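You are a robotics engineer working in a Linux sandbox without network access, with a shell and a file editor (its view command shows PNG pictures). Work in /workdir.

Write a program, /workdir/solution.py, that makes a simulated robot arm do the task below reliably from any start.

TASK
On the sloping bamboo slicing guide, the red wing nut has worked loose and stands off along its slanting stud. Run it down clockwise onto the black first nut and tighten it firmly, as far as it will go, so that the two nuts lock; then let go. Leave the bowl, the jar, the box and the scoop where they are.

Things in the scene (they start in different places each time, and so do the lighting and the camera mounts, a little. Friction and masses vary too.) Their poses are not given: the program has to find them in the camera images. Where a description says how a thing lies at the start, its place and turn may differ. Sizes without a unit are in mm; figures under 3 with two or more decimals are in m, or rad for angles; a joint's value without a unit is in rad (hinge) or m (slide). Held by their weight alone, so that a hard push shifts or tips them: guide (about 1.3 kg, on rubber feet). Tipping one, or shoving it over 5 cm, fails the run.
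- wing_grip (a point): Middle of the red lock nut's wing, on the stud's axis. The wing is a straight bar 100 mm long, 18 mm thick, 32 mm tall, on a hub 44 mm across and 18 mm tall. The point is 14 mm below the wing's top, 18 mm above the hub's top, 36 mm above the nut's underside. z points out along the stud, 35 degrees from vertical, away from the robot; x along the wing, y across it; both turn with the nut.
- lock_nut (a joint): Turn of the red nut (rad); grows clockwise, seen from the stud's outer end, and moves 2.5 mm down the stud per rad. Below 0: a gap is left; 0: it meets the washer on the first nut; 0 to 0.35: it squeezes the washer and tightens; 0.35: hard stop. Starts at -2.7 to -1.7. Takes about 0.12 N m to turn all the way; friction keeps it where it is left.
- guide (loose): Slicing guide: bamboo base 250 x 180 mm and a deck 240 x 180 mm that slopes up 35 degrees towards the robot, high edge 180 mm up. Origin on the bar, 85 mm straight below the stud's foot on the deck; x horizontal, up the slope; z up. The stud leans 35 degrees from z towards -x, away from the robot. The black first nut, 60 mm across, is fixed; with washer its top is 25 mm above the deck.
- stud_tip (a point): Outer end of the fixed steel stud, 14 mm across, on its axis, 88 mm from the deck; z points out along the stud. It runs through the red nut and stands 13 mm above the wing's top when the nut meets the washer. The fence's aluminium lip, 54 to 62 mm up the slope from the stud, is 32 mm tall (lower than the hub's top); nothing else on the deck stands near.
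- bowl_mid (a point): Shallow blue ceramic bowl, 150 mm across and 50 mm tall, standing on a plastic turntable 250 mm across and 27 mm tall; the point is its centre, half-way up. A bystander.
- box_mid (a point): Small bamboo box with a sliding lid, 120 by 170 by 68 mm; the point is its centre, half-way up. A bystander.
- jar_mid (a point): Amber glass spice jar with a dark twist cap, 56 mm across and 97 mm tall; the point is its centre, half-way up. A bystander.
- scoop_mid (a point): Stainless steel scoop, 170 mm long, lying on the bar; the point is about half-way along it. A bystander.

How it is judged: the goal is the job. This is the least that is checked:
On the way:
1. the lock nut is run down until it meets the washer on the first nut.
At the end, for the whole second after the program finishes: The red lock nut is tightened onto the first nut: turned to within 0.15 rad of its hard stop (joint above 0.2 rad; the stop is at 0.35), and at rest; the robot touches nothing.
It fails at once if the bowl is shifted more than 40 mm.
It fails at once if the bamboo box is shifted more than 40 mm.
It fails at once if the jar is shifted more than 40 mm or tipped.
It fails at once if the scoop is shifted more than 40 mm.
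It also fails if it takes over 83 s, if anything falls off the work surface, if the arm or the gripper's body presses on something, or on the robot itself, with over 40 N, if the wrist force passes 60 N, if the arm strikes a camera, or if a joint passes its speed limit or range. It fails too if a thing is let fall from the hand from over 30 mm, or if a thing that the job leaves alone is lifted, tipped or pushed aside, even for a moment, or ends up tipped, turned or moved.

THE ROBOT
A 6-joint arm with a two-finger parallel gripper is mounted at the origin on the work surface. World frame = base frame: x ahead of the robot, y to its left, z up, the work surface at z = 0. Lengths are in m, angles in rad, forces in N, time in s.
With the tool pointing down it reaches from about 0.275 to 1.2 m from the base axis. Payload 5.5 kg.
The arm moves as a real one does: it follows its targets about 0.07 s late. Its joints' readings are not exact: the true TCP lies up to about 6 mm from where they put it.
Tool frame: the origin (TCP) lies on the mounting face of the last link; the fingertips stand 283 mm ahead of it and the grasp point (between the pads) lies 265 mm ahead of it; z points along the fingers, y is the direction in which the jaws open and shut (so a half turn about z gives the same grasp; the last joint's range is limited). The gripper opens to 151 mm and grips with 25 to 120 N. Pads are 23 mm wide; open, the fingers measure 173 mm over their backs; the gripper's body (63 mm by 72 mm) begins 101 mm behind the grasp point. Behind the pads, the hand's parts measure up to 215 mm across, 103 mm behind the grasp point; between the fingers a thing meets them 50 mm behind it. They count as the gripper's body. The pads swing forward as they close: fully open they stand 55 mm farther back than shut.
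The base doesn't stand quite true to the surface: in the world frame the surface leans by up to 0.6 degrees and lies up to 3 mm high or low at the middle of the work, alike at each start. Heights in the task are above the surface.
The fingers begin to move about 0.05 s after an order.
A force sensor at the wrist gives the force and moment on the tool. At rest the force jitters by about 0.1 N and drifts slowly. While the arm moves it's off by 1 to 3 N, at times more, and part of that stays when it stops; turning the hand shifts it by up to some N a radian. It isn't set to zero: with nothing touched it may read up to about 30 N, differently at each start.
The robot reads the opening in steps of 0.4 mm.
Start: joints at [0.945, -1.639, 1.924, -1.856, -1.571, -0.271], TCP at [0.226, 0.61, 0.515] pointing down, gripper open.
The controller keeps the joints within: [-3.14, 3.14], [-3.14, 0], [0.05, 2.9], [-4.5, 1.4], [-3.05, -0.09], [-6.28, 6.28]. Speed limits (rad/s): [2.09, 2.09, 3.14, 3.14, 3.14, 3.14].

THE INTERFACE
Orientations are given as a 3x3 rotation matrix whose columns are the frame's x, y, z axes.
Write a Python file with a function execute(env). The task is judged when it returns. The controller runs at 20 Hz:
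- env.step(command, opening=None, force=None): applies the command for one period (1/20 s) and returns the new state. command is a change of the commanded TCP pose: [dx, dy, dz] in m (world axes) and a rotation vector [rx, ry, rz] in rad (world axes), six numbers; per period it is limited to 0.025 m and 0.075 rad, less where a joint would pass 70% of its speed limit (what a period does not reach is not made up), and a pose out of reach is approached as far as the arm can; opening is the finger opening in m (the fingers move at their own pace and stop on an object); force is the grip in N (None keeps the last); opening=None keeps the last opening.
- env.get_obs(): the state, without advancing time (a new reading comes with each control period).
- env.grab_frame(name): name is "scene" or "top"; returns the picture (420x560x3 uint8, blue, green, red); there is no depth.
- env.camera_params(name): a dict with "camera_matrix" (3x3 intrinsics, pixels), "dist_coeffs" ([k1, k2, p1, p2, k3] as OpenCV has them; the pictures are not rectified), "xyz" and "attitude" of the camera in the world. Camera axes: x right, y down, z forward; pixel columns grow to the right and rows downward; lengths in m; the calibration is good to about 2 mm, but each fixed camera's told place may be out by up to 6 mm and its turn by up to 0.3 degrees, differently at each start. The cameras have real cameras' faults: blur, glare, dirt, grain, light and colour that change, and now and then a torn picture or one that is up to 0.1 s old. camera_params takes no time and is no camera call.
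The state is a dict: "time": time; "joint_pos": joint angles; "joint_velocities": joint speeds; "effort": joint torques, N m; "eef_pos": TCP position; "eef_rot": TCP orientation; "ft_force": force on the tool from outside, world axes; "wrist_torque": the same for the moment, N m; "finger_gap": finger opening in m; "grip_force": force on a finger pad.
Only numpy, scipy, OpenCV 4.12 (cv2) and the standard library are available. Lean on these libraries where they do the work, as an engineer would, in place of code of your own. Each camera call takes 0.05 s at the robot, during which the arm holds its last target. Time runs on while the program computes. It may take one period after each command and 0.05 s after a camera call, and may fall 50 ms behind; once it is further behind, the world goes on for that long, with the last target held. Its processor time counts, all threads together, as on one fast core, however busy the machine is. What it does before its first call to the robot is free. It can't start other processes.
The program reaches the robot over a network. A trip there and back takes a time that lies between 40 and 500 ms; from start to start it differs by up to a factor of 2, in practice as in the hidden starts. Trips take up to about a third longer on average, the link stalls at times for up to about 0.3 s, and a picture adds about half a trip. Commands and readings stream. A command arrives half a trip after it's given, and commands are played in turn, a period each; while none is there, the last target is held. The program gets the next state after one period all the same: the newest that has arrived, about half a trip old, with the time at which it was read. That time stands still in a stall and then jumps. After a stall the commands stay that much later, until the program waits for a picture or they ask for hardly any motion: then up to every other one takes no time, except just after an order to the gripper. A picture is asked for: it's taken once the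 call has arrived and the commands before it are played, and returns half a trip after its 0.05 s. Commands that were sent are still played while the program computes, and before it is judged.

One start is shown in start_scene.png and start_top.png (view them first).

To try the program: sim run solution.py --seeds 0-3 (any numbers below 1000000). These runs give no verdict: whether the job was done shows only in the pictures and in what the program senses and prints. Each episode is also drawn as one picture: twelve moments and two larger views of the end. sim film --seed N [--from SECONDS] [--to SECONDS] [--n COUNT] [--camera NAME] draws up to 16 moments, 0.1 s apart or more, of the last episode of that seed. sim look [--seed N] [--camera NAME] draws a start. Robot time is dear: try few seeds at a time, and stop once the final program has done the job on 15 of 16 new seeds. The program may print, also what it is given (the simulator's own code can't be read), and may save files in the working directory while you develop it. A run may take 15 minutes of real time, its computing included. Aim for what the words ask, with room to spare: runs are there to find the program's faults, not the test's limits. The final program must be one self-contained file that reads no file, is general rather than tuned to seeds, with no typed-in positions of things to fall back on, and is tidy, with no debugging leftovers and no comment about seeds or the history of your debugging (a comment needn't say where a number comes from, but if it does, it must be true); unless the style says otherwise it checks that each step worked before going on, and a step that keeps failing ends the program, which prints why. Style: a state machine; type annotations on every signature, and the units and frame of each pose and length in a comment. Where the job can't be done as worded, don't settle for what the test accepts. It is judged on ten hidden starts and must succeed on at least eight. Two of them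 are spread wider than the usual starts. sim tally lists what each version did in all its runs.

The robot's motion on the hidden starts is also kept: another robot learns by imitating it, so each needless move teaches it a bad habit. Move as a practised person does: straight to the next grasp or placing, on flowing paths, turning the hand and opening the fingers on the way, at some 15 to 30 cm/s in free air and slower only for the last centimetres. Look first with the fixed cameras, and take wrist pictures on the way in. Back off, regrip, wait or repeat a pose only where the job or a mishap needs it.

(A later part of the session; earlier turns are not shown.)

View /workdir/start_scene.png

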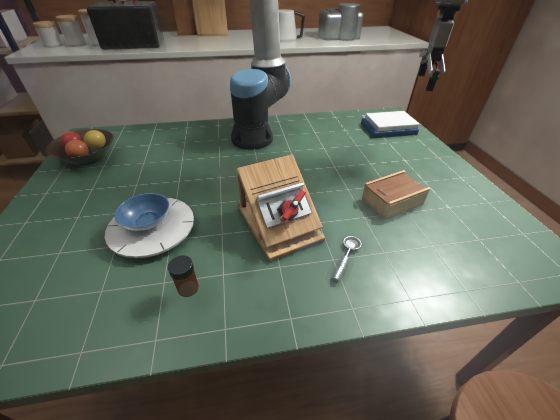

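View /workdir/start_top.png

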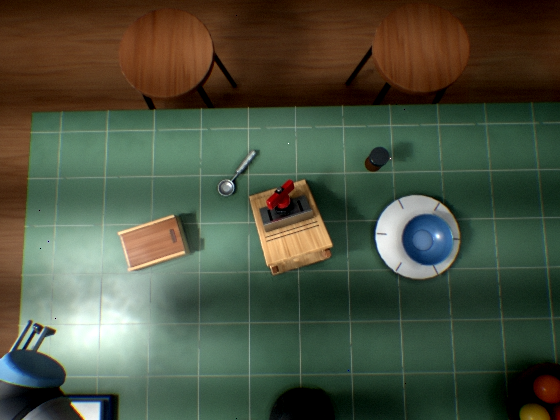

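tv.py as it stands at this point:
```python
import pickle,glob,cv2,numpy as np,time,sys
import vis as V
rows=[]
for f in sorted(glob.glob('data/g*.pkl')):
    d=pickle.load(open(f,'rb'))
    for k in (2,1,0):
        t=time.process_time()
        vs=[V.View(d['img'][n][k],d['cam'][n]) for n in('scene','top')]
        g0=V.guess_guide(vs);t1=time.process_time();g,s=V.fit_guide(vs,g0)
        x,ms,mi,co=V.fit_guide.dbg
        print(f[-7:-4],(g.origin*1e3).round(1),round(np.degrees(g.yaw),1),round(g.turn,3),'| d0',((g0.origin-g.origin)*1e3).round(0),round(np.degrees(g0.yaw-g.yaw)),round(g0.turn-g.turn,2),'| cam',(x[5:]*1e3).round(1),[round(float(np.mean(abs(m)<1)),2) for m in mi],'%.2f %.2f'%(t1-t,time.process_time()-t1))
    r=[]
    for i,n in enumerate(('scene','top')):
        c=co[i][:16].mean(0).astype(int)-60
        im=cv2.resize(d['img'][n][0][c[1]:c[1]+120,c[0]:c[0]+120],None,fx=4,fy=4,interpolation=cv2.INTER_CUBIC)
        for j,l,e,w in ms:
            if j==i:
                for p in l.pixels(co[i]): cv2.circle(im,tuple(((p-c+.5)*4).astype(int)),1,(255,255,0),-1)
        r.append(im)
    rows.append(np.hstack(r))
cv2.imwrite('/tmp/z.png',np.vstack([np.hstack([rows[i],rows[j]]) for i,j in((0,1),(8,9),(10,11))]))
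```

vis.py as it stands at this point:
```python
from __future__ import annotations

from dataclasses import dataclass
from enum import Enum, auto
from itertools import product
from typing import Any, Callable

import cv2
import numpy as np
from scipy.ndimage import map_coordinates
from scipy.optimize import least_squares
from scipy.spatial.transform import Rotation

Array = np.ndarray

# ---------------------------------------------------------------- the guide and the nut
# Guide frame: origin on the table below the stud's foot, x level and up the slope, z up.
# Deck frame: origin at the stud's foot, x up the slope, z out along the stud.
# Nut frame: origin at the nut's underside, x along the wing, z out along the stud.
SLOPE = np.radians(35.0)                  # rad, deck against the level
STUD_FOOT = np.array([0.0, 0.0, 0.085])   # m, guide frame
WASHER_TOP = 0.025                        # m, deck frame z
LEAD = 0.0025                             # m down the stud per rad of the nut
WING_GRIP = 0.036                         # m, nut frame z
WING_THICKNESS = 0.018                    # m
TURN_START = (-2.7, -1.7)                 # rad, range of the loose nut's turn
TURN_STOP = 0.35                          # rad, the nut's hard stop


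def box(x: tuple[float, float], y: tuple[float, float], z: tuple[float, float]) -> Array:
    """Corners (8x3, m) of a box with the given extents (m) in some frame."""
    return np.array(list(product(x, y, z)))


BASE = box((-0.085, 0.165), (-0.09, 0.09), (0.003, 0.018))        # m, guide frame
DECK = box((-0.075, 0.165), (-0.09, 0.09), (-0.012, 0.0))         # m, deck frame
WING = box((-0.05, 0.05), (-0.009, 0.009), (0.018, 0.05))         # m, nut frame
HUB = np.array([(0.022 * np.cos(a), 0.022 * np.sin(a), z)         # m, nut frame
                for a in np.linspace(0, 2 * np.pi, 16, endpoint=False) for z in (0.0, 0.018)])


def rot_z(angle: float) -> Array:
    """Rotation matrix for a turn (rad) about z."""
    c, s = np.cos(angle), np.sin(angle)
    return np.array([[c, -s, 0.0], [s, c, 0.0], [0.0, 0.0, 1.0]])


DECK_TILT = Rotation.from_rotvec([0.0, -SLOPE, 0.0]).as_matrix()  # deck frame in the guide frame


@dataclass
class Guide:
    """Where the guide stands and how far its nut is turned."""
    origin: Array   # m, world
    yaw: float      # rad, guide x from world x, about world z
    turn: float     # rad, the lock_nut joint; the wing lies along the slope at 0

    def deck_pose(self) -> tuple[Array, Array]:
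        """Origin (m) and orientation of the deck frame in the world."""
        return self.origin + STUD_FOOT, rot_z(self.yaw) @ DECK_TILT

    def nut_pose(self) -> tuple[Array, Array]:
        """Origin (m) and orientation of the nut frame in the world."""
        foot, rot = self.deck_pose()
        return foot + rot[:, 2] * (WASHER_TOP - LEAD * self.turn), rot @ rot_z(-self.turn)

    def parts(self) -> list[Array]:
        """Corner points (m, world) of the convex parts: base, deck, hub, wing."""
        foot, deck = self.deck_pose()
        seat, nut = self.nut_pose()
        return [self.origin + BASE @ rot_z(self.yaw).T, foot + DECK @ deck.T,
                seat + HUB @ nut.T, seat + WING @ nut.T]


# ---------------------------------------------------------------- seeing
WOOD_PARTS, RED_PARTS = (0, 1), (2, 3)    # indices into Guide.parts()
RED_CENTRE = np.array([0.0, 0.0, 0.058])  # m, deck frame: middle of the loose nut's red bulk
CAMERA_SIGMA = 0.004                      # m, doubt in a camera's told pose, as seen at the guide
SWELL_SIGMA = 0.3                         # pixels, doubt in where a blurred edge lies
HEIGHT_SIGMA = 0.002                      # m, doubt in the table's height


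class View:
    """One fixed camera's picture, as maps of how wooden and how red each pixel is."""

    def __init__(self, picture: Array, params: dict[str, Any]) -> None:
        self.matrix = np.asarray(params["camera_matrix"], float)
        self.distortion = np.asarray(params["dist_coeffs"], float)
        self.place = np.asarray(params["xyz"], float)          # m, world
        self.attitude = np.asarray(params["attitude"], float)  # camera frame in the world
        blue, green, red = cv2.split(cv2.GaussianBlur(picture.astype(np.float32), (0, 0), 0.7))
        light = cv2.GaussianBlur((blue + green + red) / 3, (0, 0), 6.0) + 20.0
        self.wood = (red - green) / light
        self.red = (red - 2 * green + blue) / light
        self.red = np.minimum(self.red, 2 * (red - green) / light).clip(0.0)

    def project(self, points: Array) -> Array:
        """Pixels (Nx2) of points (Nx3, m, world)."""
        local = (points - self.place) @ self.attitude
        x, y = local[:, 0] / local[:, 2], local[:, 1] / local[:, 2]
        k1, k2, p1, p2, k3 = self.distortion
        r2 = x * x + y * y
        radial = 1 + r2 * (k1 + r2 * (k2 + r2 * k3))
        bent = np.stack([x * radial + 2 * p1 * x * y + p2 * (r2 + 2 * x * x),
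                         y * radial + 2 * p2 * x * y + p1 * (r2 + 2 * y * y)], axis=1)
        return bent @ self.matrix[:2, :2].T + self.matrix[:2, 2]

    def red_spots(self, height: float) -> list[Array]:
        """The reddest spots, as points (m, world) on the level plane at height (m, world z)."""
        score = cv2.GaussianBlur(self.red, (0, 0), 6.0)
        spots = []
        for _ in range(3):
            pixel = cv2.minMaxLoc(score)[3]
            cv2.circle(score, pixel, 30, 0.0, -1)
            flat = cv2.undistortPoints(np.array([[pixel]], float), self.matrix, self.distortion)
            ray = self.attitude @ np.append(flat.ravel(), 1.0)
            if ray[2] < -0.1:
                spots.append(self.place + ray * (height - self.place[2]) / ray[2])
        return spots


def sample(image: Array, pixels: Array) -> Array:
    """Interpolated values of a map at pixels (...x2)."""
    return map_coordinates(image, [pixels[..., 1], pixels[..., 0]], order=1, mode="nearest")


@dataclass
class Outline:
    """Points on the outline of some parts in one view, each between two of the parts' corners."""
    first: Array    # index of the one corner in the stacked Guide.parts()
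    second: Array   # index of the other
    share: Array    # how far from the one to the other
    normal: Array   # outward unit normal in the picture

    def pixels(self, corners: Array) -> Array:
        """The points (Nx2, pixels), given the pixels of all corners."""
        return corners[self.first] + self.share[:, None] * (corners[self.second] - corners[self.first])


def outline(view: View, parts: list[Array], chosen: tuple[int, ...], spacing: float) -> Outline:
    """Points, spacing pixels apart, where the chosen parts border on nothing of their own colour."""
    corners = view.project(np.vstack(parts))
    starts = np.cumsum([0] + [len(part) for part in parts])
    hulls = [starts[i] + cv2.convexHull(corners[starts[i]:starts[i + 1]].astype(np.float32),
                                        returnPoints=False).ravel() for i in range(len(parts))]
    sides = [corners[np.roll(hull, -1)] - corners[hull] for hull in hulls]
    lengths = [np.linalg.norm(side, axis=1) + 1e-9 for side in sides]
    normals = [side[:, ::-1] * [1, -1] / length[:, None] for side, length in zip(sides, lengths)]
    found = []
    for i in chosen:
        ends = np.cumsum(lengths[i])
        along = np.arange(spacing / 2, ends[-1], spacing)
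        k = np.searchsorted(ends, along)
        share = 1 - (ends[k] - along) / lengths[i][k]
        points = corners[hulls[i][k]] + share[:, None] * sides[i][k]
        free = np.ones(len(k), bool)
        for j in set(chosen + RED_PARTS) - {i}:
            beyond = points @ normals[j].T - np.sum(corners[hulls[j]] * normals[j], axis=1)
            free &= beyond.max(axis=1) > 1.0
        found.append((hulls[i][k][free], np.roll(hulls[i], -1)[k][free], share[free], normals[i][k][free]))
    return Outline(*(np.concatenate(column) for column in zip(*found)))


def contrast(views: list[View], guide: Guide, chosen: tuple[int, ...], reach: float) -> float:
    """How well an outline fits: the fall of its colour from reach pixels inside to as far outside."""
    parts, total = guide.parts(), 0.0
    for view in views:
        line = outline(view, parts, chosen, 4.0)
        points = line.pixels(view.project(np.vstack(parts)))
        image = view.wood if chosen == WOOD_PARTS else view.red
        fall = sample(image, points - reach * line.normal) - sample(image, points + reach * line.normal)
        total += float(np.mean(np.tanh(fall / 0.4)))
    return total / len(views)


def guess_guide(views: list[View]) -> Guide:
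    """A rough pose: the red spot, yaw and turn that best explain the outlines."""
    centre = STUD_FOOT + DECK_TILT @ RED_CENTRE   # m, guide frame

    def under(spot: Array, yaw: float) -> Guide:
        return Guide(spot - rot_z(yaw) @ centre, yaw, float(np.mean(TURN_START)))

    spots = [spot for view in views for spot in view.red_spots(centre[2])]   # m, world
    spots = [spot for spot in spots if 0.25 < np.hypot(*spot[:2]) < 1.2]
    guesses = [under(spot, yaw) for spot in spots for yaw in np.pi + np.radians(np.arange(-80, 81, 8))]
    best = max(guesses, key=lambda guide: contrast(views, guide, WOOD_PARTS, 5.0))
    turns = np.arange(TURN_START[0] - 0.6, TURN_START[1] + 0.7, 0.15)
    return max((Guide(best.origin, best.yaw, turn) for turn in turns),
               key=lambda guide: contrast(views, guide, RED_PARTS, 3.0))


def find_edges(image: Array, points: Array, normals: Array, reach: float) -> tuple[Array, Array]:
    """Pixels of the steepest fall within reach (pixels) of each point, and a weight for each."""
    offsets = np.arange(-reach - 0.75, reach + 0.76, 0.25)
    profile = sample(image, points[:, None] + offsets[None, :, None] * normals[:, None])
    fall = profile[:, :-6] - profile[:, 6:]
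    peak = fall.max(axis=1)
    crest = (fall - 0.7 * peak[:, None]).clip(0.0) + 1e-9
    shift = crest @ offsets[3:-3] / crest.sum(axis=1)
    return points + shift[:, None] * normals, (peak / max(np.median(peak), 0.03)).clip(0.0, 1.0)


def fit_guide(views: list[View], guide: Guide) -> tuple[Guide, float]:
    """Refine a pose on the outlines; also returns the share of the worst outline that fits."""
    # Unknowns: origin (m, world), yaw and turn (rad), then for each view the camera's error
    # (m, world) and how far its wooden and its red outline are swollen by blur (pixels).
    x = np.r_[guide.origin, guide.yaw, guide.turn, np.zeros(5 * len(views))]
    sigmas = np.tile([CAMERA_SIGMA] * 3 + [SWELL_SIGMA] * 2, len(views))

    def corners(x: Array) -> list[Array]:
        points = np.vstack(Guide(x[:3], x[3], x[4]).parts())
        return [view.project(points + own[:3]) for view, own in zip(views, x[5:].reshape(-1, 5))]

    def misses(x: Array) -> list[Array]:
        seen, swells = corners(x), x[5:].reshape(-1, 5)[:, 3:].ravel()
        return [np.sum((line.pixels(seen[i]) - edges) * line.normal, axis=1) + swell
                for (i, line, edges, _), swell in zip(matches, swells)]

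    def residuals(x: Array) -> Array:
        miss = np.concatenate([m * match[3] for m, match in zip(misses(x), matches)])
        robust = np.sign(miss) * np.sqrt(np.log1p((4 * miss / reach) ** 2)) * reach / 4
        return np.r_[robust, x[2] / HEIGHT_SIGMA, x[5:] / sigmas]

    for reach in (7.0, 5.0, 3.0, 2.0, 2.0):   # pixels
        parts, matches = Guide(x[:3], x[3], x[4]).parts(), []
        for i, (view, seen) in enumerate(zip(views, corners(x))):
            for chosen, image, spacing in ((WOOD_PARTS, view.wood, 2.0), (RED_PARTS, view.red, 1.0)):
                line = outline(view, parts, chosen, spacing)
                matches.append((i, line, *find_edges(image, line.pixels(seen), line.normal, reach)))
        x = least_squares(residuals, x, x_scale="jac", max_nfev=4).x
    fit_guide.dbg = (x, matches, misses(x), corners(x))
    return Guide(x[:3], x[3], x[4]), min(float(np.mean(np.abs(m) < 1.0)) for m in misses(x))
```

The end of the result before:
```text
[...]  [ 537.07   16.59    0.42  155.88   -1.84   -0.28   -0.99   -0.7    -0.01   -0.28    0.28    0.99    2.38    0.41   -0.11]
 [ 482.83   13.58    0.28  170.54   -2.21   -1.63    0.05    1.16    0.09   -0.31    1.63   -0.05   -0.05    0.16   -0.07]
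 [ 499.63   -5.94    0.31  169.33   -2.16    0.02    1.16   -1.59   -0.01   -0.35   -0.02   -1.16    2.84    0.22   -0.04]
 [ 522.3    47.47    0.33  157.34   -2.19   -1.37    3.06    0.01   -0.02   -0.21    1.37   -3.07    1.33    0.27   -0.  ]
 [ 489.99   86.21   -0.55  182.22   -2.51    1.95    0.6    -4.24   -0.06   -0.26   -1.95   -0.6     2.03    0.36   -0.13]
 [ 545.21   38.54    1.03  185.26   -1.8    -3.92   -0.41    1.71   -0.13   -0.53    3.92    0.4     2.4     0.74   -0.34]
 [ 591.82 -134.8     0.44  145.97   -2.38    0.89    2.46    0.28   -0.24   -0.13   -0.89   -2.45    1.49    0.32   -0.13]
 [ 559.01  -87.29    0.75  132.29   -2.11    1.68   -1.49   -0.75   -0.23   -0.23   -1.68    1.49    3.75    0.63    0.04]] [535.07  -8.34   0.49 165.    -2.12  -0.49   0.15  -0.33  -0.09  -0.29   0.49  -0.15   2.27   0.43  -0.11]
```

```bash
cd /workdir; cat >> cal.py <<'E'
rows=[]
for k in (0,1,3,7,8,10):
    d=pickle.load(open('data/g%03d.pkl'%k,'rb'));x=r.x[11:].reshape(len(D),-1)[k];vs=D[k][0]
    g=V.Guide(x[:3],x[3],x[4]);s,R=g.nut_pose();rr=[]
    for i,n in enumerate(('scene','top')):
        pr=lambda P:vs[i].project(s+np.array(P)@R.T+x[5+5*i:8+5*i])
        c=pr([[0,0,.03]])[0].astype(int)-24
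        im=cv2.resize(np.mean(d['img'][n],0).astype(np.uint8)[c[1]:c[1]+48,c[0]:c[0]+48],None,fx=10,fy=10,interpolation=cv2.INTER_CUBIC)
        B=pr(V.box((-.05,.05),(-.009,.009),(.018,.05)))
        f=lambda p:tuple(((p-c+.5)*10).astype(int))
        for a in range(8):
            for b in (1,2,4):
                if not a&b: cv2.line(im,f(B[a]),f(B[a|b]),(255,255,0),1)
        cv2.circle(im,f(pr([[0,0,.063+.0025*g.turn]])[0]),4,(0,255,0),-1)
        rr.append(im)
    rows.append(np.hstack(rr))
cv2.imwrite('/tmp/z.png',np.vstack([np.hstack(rows[2*i:2*i+2]) for i in range(3)]))
E
OMP_NUM_THREADS=1 python3 cal.py >/dev/null
```

View /tmp/z.png

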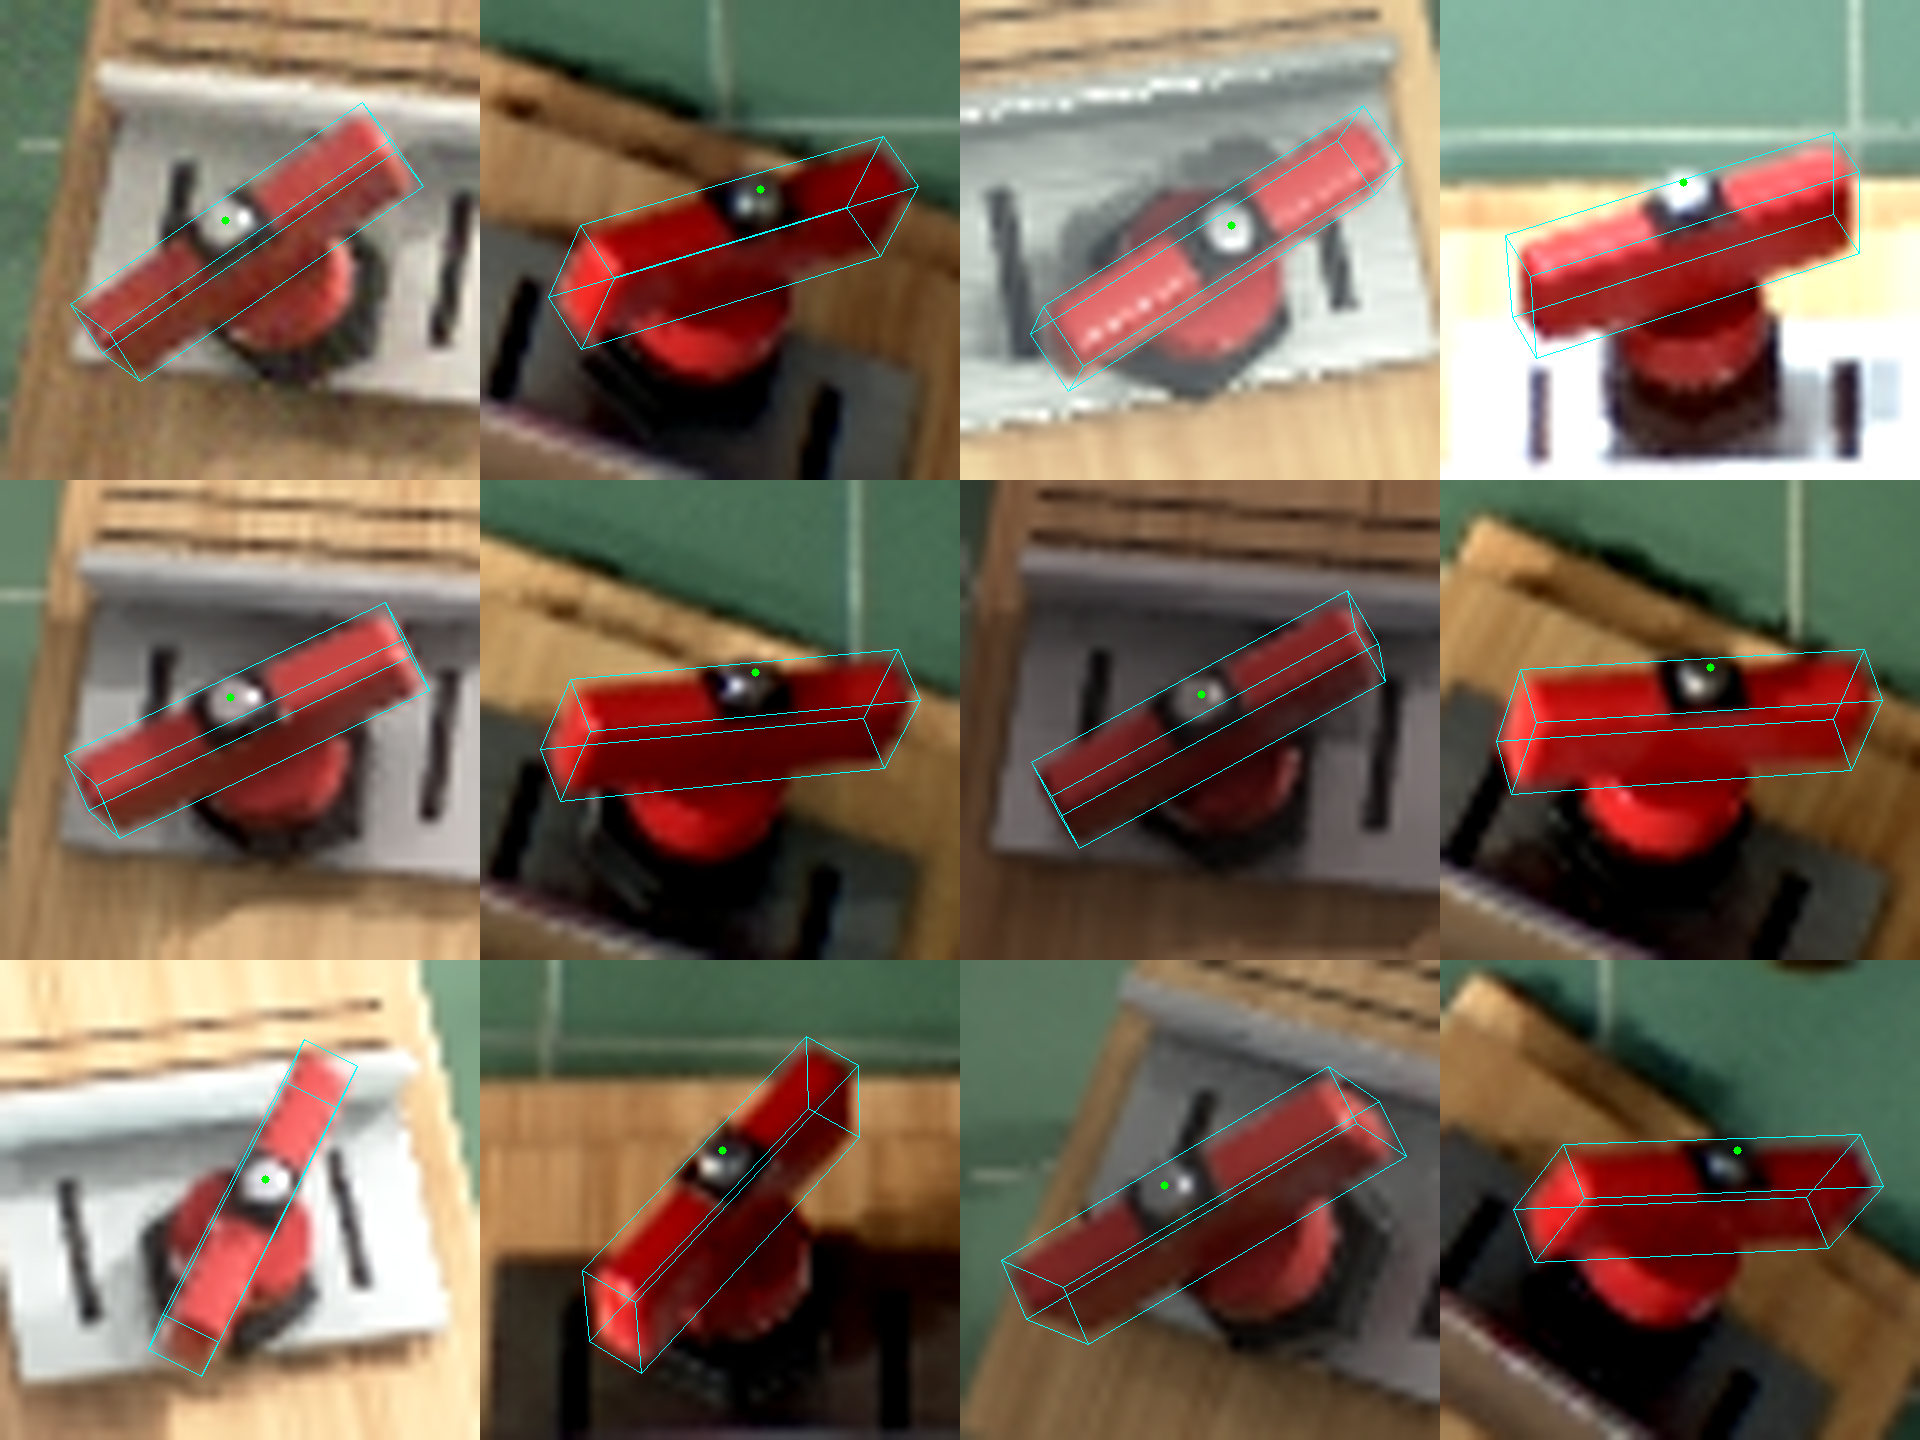

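```bash
cd /workdir; python3 - <<'E'
s=open('vis.py').read()
s=s.replace("BASE = box((-0.085, 0.165), (-0.09, 0.09), (0.003, 0.018)) ","BASE = box((-0.08, 0.17), (-0.09, 0.09), (0.0, 0.018))     ")
s=s.replace("DECK = box((-0.075, 0.165), (-0.09, 0.09), (-0.012, 0.0))","DECK = box((-0.077, 0.163), (-0.09, 0.09), (-0.015, 0.0))")
s=s.replace("WING = box((-0.05, 0.05), (-0.009, 0.009), (0.018, 0.05))         # m, nut frame\n","""WING = np.vstack([box((-0.05, 0.05), (-0.005, 0.005), (0.022, 0.046)),     # m, nut frame;
                  box((-0.046, 0.046), (-0.009, 0.009), (0.022, 0.046)),   # its edges are rounded
                  box((-0.046, 0.046), (-0.005, 0.005), (0.018, 0.05))])
""")
open('vis.py','w').write(s)
E
OMP_NUM_THREADS=1 python3 tv.py | awk 'NR%3==0'
cat > exp_tail.py <<'E'

import pickle,os
def execute(env):
    o=env.get_obs()
    vs=[View(env.grab_frame(n),env.camera_params(n)) for n in('scene','top')]
    g,s=fit_guide(vs,guess_guide(vs));print(g,s)
    L=[];cmd=[o['eef_pos']+o['eef_rot'][:,2]*.265,o['eef_rot']]
    def go(p,R,tag,op=None,f=None):
        d=np.r_[(p-R[:,2]*.265)-(cmd[0]-cmd[1][:,2]*.265),Rotation.from_matrix(R@cmd[1].T).as_rotvec()]
        o=env.step(d,op,f);cmd[:]=p,R;L.append(dict(o,p=p,R=R,tag=tag,op=op));return o
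    def hold(n,tag,op=None,f=None):
        for i in range(n): o=go(*cmd,tag,op,f)
        return o
    ss=lambda n:[t*t*(3-2*t) for t in np.arange(1,n+1)/n]
    seat,N=g.nut_pose();n=N[:,2];G=seat+n*.044
    R=max([N@np.diag([1,-1,-1]),N@np.diag([-1,1,-1])],key=lambda R:np.trace(R.T@cmd[1]))
    p0,R0=cmd;rv=Rotation.from_matrix(R@R0.T).as_rotvec();H=G+n*.06
    for t in ss(80):
        go((1-t)**2*p0+2*t*(1-t)*(G+n*.2)+t*t*H,Rotation.from_rotvec(rv*t).as_matrix()@R0,'fly',.05,25)
    hold(10,'h0')
    for t in ss(70): go(H,R@rot_z(3*t),'air')
    hold(10,'h1')
    for t in ss(70): go(H,R@rot_z(3-3*t),'airb')
    hold(6,'h2')
    for t in ss(25): go(H+(G-H)*t,R,'down')
    hold(10,'h3')
    for op in np.arange(.05,.012,-.0006): hold(1,'close',op)
    hold(15,'h4',0.)
    for k in range(3):
        for t in np.arange(1,41)/40: go(G+R[:,k]*.002*np.sin(2*np.pi*t),R,'probe%d'%k)
        hold(5,'h5')
    A=.45-g.turn
    for t in ss(110): go(G-n*LEAD*A*t,R@rot_z(A*t),'turn')
    hold(10,'h6');hold(15,'open',.05)
    p,R=cmd
    for t in ss(20): go(p+n*.08*t,R,'up')
    hold(6,'h7')
    pickle.dump((L,g.__dict__),open('data/e0.pkl','wb'))
E
cat vis.py exp_tail.py > exp.py; sim run exp.py --seeds 1
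cat > pl.py <<'E'
import numpy as np,cv2
def plot(series,tags,fn,W=1800,H=210):
    ims=[]
    for name,Y in series:
        Y=np.array(Y,float);Y=Y.reshape(len(Y),-1);im=np.full((H,W,3),255,np.uint8)
        lo,hi=np.nanmin(Y),np.nanmax(Y)+1e-9;x=60+np.arange(len(Y))*(W-70)/len(Y);fy=lambda v:H-8-(v-lo)/(hi-lo)*(H-16)
        st=10**np.floor(np.log10((hi-lo)/4));st*=[1,2,5,10][np.searchsorted([1.5,3,7],(hi-lo)/4/st)]
        for v in np.arange(np.ceil(lo/st),hi/st)*st:
            cv2.line(im,(60,int(fy(v))),(W,int(fy(v))),(215,)*3);cv2.putText(im,'%.3g'%v,(2,int(fy(v))+4),0,.45,(0,0,0))
        for i in range(len(Y)):
            if i==0 or tags[i]!=tags[i-1]: cv2.line(im,(int(x[i]),0),(int(x[i]),H),(170,)*3);cv2.putText(im,tags[i],(int(x[i]),H-3),0,.4,(0,0,0))
        for k in range(Y.shape[1]): cv2.polylines(im,[np.c_[x,fy(Y[:,k])].astype(np.int32)],False,[(0,0,220),(0,150,0),(220,0,0),(0,0,0)][k%4],1,cv2.LINE_AA)
        cv2.putText(im,name,(70,15),0,.55,(0,0,0));im[-1]=0;ims.append(im)
    cv2.imwrite(fn,np.vstack(ims))
E
python3 - <<'E'
import pickle,numpy as np
from pl import plot
from scipy.spatial.transform import Rotation as Ro
L,g=pickle.load(open('data/e0.pkl','rb'))
a=lambda k:np.array([l[k] for l in L])
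R=a('eef_rot');F=a('ft_force');T=a('wrist_torque');tf=lambda v:np.einsum('nij,ni->nj',R,v)
plot([('Fw',F-F[85]),('Ftool',tf(F)-tf(F)[85]),('Tw',T-T[85]),('Ttool',tf(T)-tf(T)[85]),('Tz',tf(T)[:,2]),('gap,grip',np.c_[a('finger_gap').clip(0,.06)*1e3,a('grip_force')]),('perr',((a('eef_pos')+R[:,:,2]*.265-a('p'))*1e3).clip(-3,3)),('lag',a('time')-np.arange(len(L))*.05)],list(a('tag')),'/tmp/p.png')
print(F[85],tf(F)[85],T[85])
E
```

View /tmp/p.png

```text
000 [ 499.7 -118.7    1.4] 159.7 -2.322 | d0 [-9.  7. -1.] 4 0.07 | cam [  -3.    -0.8    5.2  -60.5 -225.8    3.     0.8    0.5  271.7 -227.9] [0.91, 1.0, 0.98, 0.93] 0.09 0.08
001 [ 6.279e+02  5.790e+01 -4.000e-01] 179.8 -1.985 | d0 [-12.   8.   0.] 0 0.03 | cam [ 2.200e+00 -4.600e+00 -3.400e+00  3.000e-01 -4.065e+02 -2.200e+00
 -4.000e-01  1.300e+00  5.134e+02 -3.077e+02] [0.99, 0.78, 0.96, 0.95] 0.12 0.08
002 [5.409e+02 7.080e+01 4.000e-01] 180.1 -1.789 | d0 [-10.   2.  -0.] 0 -0.01 | cam [-2.300e+00  5.000e-01 -1.000e-01 -1.705e+02 -5.220e+02  2.300e+00
 -2.400e+00  1.300e+00  5.074e+02 -2.086e+02] [0.95, 0.97, 0.97, 0.97] 0.09 0.08
003 [ 5.246e+02 -8.480e+01  1.000e-01] 161.5 -2.119 | d0 [-14.   7.  -0.] 3 0.02 | cam [ 2.000e-01  2.500e+00 -1.000e+00 -7.270e+01 -3.280e+02 -2.000e-01
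  1.000e+00  9.000e-01  4.505e+02 -2.530e+02] [0.99, 0.76, 0.96, 0.97] 0.12 0.08
004 [5.369e+02 1.660e+01 1.000e-01] 155.8 -1.834 | d0 [-10.   6.  -0.] 0 0.03 | cam [-3.000e-01 -1.000e+00 -7.000e-01  2.560e+01 -4.243e+02  3.000e-01
 -1.000e-01 -1.300e+00  1.976e+02 -2.180e+02] [1.0, 0.99, 0.95, 0.97] 0.08 0.08
005 [482.7  13.5  -0. ] 170.5 -2.212 | d0 [-10.  10.   0.] 1 -0.04 | cam [-1.600e+00  1.000e-01  1.100e+00  1.148e+02 -3.944e+02  1.600e+00
 -1.100e+00  1.800e+00  2.339e+02 -2.470e+02] [0.94, 0.88, 0.94, 0.93] 0.09 0.08
006 [499.7  -5.9  -0. ] 169.3 -2.16 | d0 [-11.   6.   0.] 3 0.06 | cam [ 2.000e-01  1.200e+00 -1.500e+00  8.800e+00 -3.622e+02 -2.000e-01
 -3.000e+00 -2.000e-01  2.898e+02 -1.505e+02] [0.99, 0.94, 0.96, 0.94] 0.08 0.07
007 [522.3  47.5  -0. ] 157.3 -2.191 | d0 [11.  1.  0.] -1 -0.06 | cam [-1.300e+00  3.000e+00  1.000e-01  1.500e+00 -2.959e+02  1.300e+00
008 [490.1  86.2  -0.8] 182.2 -2.503 | d0 [33. -9.  1.] -2 -0.2 | cam [   1.9    0.6   -4.2  -42.3 -291.    -2.    -0.6    1.2  386.2 -251.7] [0.96, 0.96, 0.94, 0.98] 0.07 0.08
  3.000e-01  1.600e+00  7.355e+02 -5.365e+02] [0.99, 0.92, 0.92, 0.95] 0.09 0.08
009 [545.1  38.4   0.7] 185.2 -1.799 | d0 [-9. -2. -1.] 3 -0.0 | cam [-3.800e+00 -3.000e-01  1.800e+00 -1.184e+02 -5.893e+02  3.800e+00
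 -2.600e+00  3.000e-01  3.024e+02 -2.609e+02] [0.93, 0.99, 0.96, 0.96] 0.12 0.08
010 [ 5.916e+02 -1.349e+02  1.000e-01] 146.0 -2.386 | d0 [-8. 11. -0.] 2 0.14 | cam [ 7.000e-01  2.600e+00 -0.000e+00 -1.910e+02 -2.900e+02 -7.000e-01
011 [ 5.588e+02 -8.720e+01  3.000e-01] 132.3 -2.11 | d0 [-6.  9. -0.] 8 0.16 | cam [   1.5   -1.5   -0.8 -194.1 -330.4   -1.5    1.5    2.2  617.6 -101.9] [0.95, 0.91, 0.98, 0.88] 0.12 0.08
seed 1: ran (34.86 s, 0.18 s of it while the program computed)
  peaks (forces smoothed over 0.04 s; joint_speed as a share of its limit): {'wrist_N': 30.09, 'joint_speed': 0.41}
  printed:
    Guide(origin=array([ 6.27924566e-01,  5.78884408e-02, -3.77710463e-04]), yaw=np.float64(3.1386814170758806), turn=np.float64(-1.9847033845560402)) 0.9176470588235294
seed 1 drawn, picture: /workdir/pics/film_13_1.png
1 run
[ 2.68269755 -8.55453016 -5.54497434] [-9.99601781  1.50482091  2.98977166] [-1.26262301e-01 -1.85417980e+00  1.17545019e-04]
```

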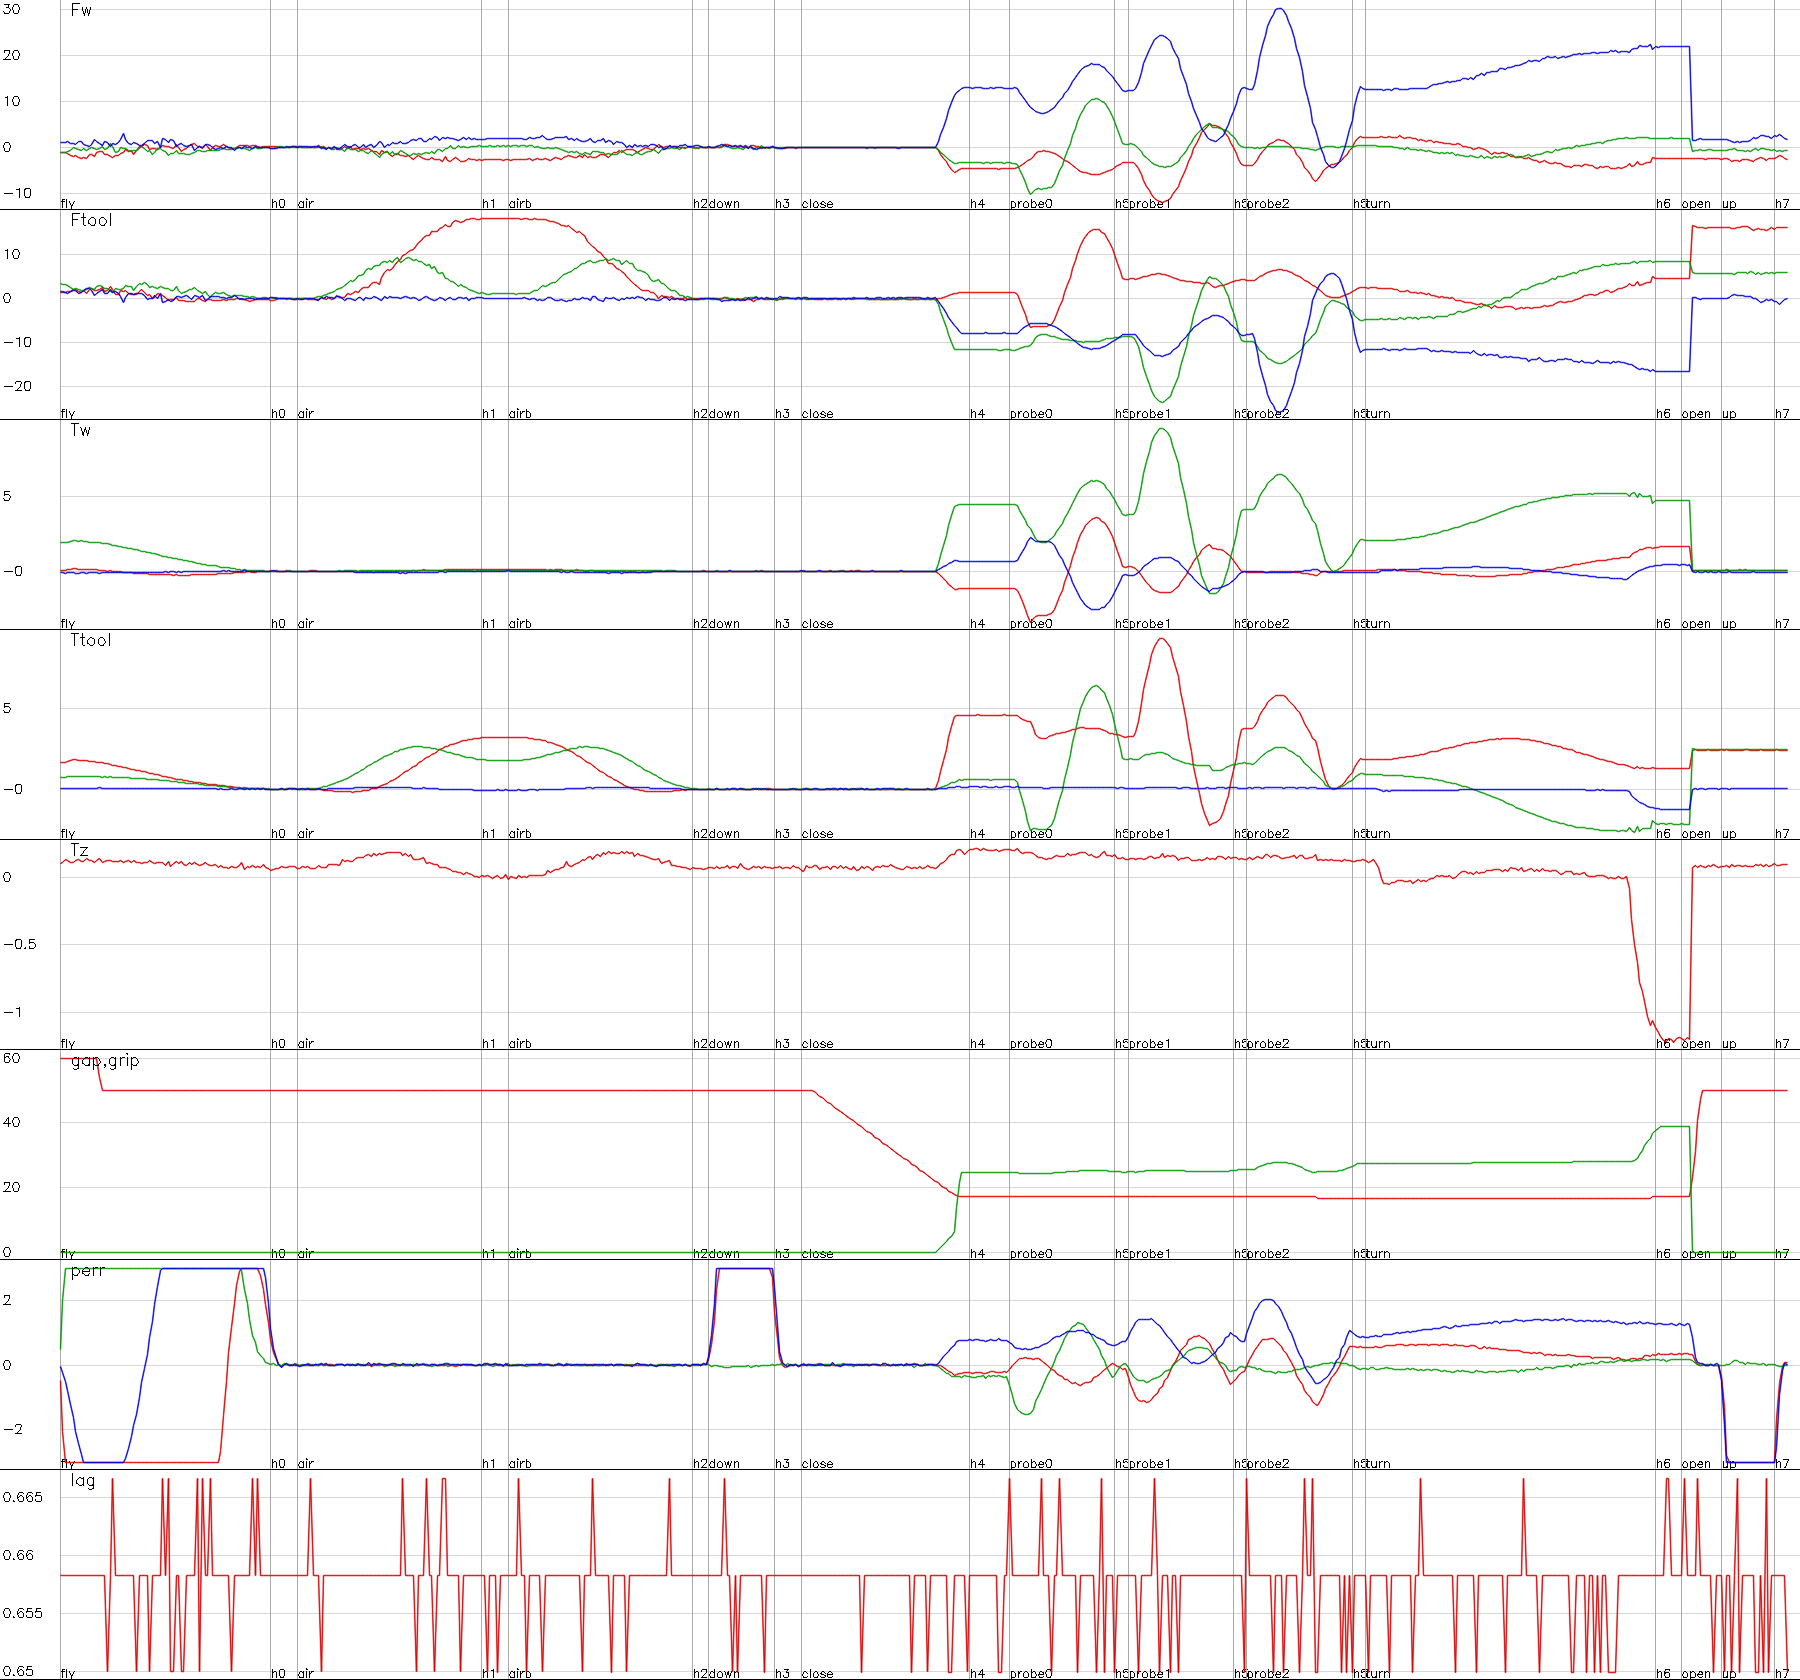

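View /workdir/pics/film_13_1.png

```bash
cd /workdir; python3 - <<'E'
import pickle,numpy as np
from pl import plot
from scipy.spatial.transform import Rotation as Ro
np.set_printoptions(suppress=True,precision=3,linewidth=200)
L,g=pickle.load(open('data/e0.pkl','rb'))
a=lambda k:np.array([l[k] for l in L]);tag=a('tag')
R=a('eef_rot');i0=np.where(tag=='h3')[0][-1];R0=R[i0]
F=(a('ft_force')-a('ft_force')[i0:i0+10].mean(0))@R0;T=(a('wrist_torque')-a('wrist_torque')[i0:i0+10].mean(0))@R0
m=np.char.startswith(tag,'probe')
print(np.linalg.lstsq(np.c_[F[m],np.ones(m.sum())],T[m],rcond=None)[0])
ang=Ro.from_matrix(R0.T@R).as_rotvec()[:,2]; angc=Ro.from_matrix(R0.T@a('R')).as_rotvec()[:,2]
for i in list(np.where(tag=='close')[0][-16:])+list(np.where(tag=='h4')[0][:4]): print(L[i]['op'],L[i]['finger_gap'],L[i]['grip_force'],F[i],T[i])
for i in list(np.where(tag=='turn')[0][-24:])+list(np.where(tag=='h6')[0]): print('%.3f %.3f'%(angc[i]+g['turn'],ang[i]+g['turn']),F[i],T[i])
k=slice(0,i0)
plot([('F',F[k]),('T',T[k].clip(-.4,.4)),('Tz',T[k,2]),('ang',np.c_[ang,angc][k]),('q',a('joint_pos')[k])],list(tag[k]),'/tmp/p.png')
E
```

View /tmp/p.png

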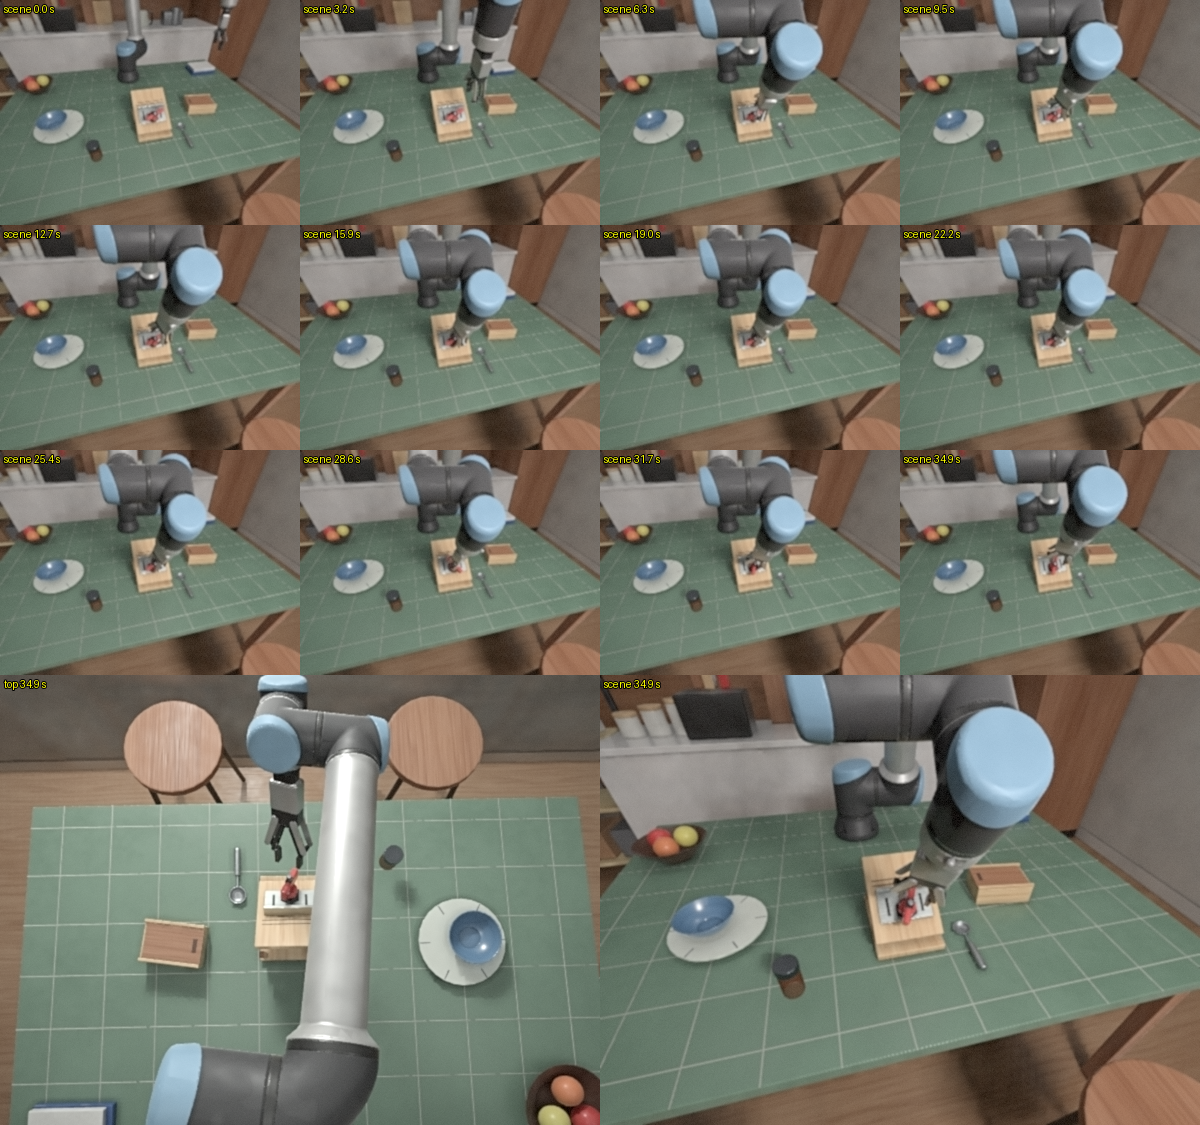

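```text
[[-0.002  0.405 -0.   ]
 [-0.409 -0.    -0.001]
 [-0.002  0.001 -0.   ]
 [-0.191 -0.029  0.07 ]]
0.021199999999999844 0.023530000000000002 0.0 [ 0.069 -0.061  0.055] [ 0.009 -0.001  0.017]
0.02059999999999984 0.023168 0.0 [ 0.005 -0.088 -0.056] [ 0.002 -0.001  0.002]
0.019999999999999837 0.022444000000000002 0.0 [ 0.111 -0.098 -0.018] [-0.001 -0.009 -0.001]
0.019399999999999834 0.02172 0.0 [-0.041 -0.118  0.057] [ 0.014  0.004 -0.007]
0.01879999999999983 0.021358000000000002 0.6847471743822098 [ 0.054 -1.399 -0.785] [0.527 0.022 0.01 ]
0.018199999999999827 0.020634 1.4609475061297417 [ 0.165 -2.991 -1.489] [1.127 0.085 0.029]
0.017599999999999824 0.01991 2.2988252341747284 [ 0.402 -4.7   -2.275] [1.798 0.163 0.036]
0.01699999999999982 0.019548 3.158545419573784 [ 0.556 -6.434 -3.405] [2.468 0.222 0.06 ]
0.016399999999999818 0.018824 4.065189957618713 [ 0.789 -8.173 -4.375] [3.207 0.302 0.086]
0.015799999999999814 0.018462 4.944773018360138 [ 1.006 -9.93  -5.354] [3.905 0.397 0.102]
0.015199999999999811 0.017738 6.294089164584875 [  1.23  -11.532  -6.186] [4.509 0.44  0.102]
0.014599999999999808 0.017376000000000003 13.690742254257202 [  1.316 -11.541  -6.796] [4.569 0.494 0.133]
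0.013999999999999804 0.017014 21.55792236328125 [  1.455 -11.558  -7.495] [4.597 0.586 0.134]
0.013399999999999801 0.017014 24.47396457195282 [  1.469 -11.543  -7.987] [4.611 0.565 0.128]
0.012799999999999798 0.017014 24.4863098859787 [  1.478 -11.614  -8.085] [4.613 0.59  0.103]
0.012199999999999794 0.017014 24.48566973209381 [  1.486 -11.585  -8.081] [4.614 0.589 0.123]
0.0 0.017014 24.485967457294464 [  1.455 -11.575  -8.067] [4.606 0.579 0.135]
0.0 0.017014 24.485807418823242 [  1.483 -11.515  -7.938] [4.603 0.591 0.138]
0.0 0.017014 24.485632181167603 [  1.491 -11.589  -8.044] [4.602 0.579 0.148]
0.0 0.017014 24.48581635951996 [  1.487 -11.531  -8.071] [4.626 0.573 0.142]
0.175 0.074 [  6.775 -13.463 -14.786] [ 4.43   2.707 -0.066]
0.197 0.095 [  6.975 -13.827 -14.569] [ 4.434  2.724 -0.067]
0.218 0.123 [  7.114 -13.736 -14.248] [ 4.437  2.794 -0.053]
0.238 0.142 [  7.104 -13.537 -14.72 ] [ 4.427  2.807 -0.058]
0.257 0.168 [  7.076 -13.679 -14.516] [ 4.402  2.847 -0.054]
0.276 0.190 [  7.373 -13.333 -14.623] [ 4.397  2.852 -0.068]
0.294 0.208 [  7.447 -13.361 -14.628] [ 4.393  2.876 -0.082]
0.310 0.228 [  7.71  -13.952 -14.744] [ 4.383  2.91  -0.07 ]
0.327 0.248 [  7.878 -13.697 -14.465] [ 4.364  2.947 -0.079]
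0.342 0.267 [  7.872 -13.841 -14.625] [ 4.376  2.945 -0.076]
0.356 0.288 [  7.993 -13.423 -14.359] [ 4.36   2.993 -0.066]
0.369 0.305 [  8.054 -13.609 -14.554] [ 4.328  3.006 -0.076]
0.382 0.321 [  8.029 -13.517 -14.611] [ 4.322  3.031 -0.075]
0.393 0.337 [  8.112 -13.321 -14.75 ] [ 4.319  3.047 -0.068]
0.404 0.351 [  7.86  -12.751 -14.963] [ 4.156  2.921 -0.153]
0.413 0.365 [  8.069 -13.428 -15.126] [ 4.311  3.028 -0.384]
0.422 0.378 [  8.155 -13.533 -15.502] [ 4.376  3.094 -0.571]
0.429 0.389 [  7.867 -12.676 -15.918] [ 4.057  2.929 -0.703]
0.435 0.400 [  8.379 -13.521 -16.119] [ 4.294  3.101 -0.845]
0.441 0.410 [  8.331 -13.486 -15.994] [ 4.148  3.023 -0.911]
0.445 0.418 [  8.202 -13.312 -16.119] [ 4.132  3.027 -0.989]
0.448 0.426 [  8.2   -13.14  -16.105] [ 4.145  3.041 -1.102]
0.449 0.433 [  8.067 -13.421 -16.659] [ 4.143  3.054 -1.163]
0.450 0.438 [  7.365 -12.13  -16.219] [ 3.738  2.75  -1.132]
0.450 0.443 [  7.67  -12.448 -16.655] [ 3.905  2.866 -1.179]
0.450 0.446 [  7.684 -12.431 -16.561] [ 3.922  2.876 -1.216]
0.450 0.448 [  7.71  -12.565 -16.666] [ 3.887  2.894 -1.248]
0.450 0.449 [  7.734 -12.61  -16.607] [ 3.884  2.884 -1.279]
0.450 0.449 [  7.716 -12.552 -16.599] [ 3.918  2.887 -1.285]
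0.450 0.449 [  7.746 -12.556 -16.624] [ 3.899  2.888 -1.264]
0.450 0.449 [  7.768 -12.515 -16.61 ] [ 3.885  2.871 -1.269]
0.450 0.449 [  7.743 -12.61  -16.643] [ 3.914  2.881 -1.288]
0.450 0.449 [  7.693 -12.601 -16.628] [ 3.901  2.888 -1.262]
0.450 0.449 [  7.724 -12.604 -16.631] [ 3.913  2.897 -1.251]
```

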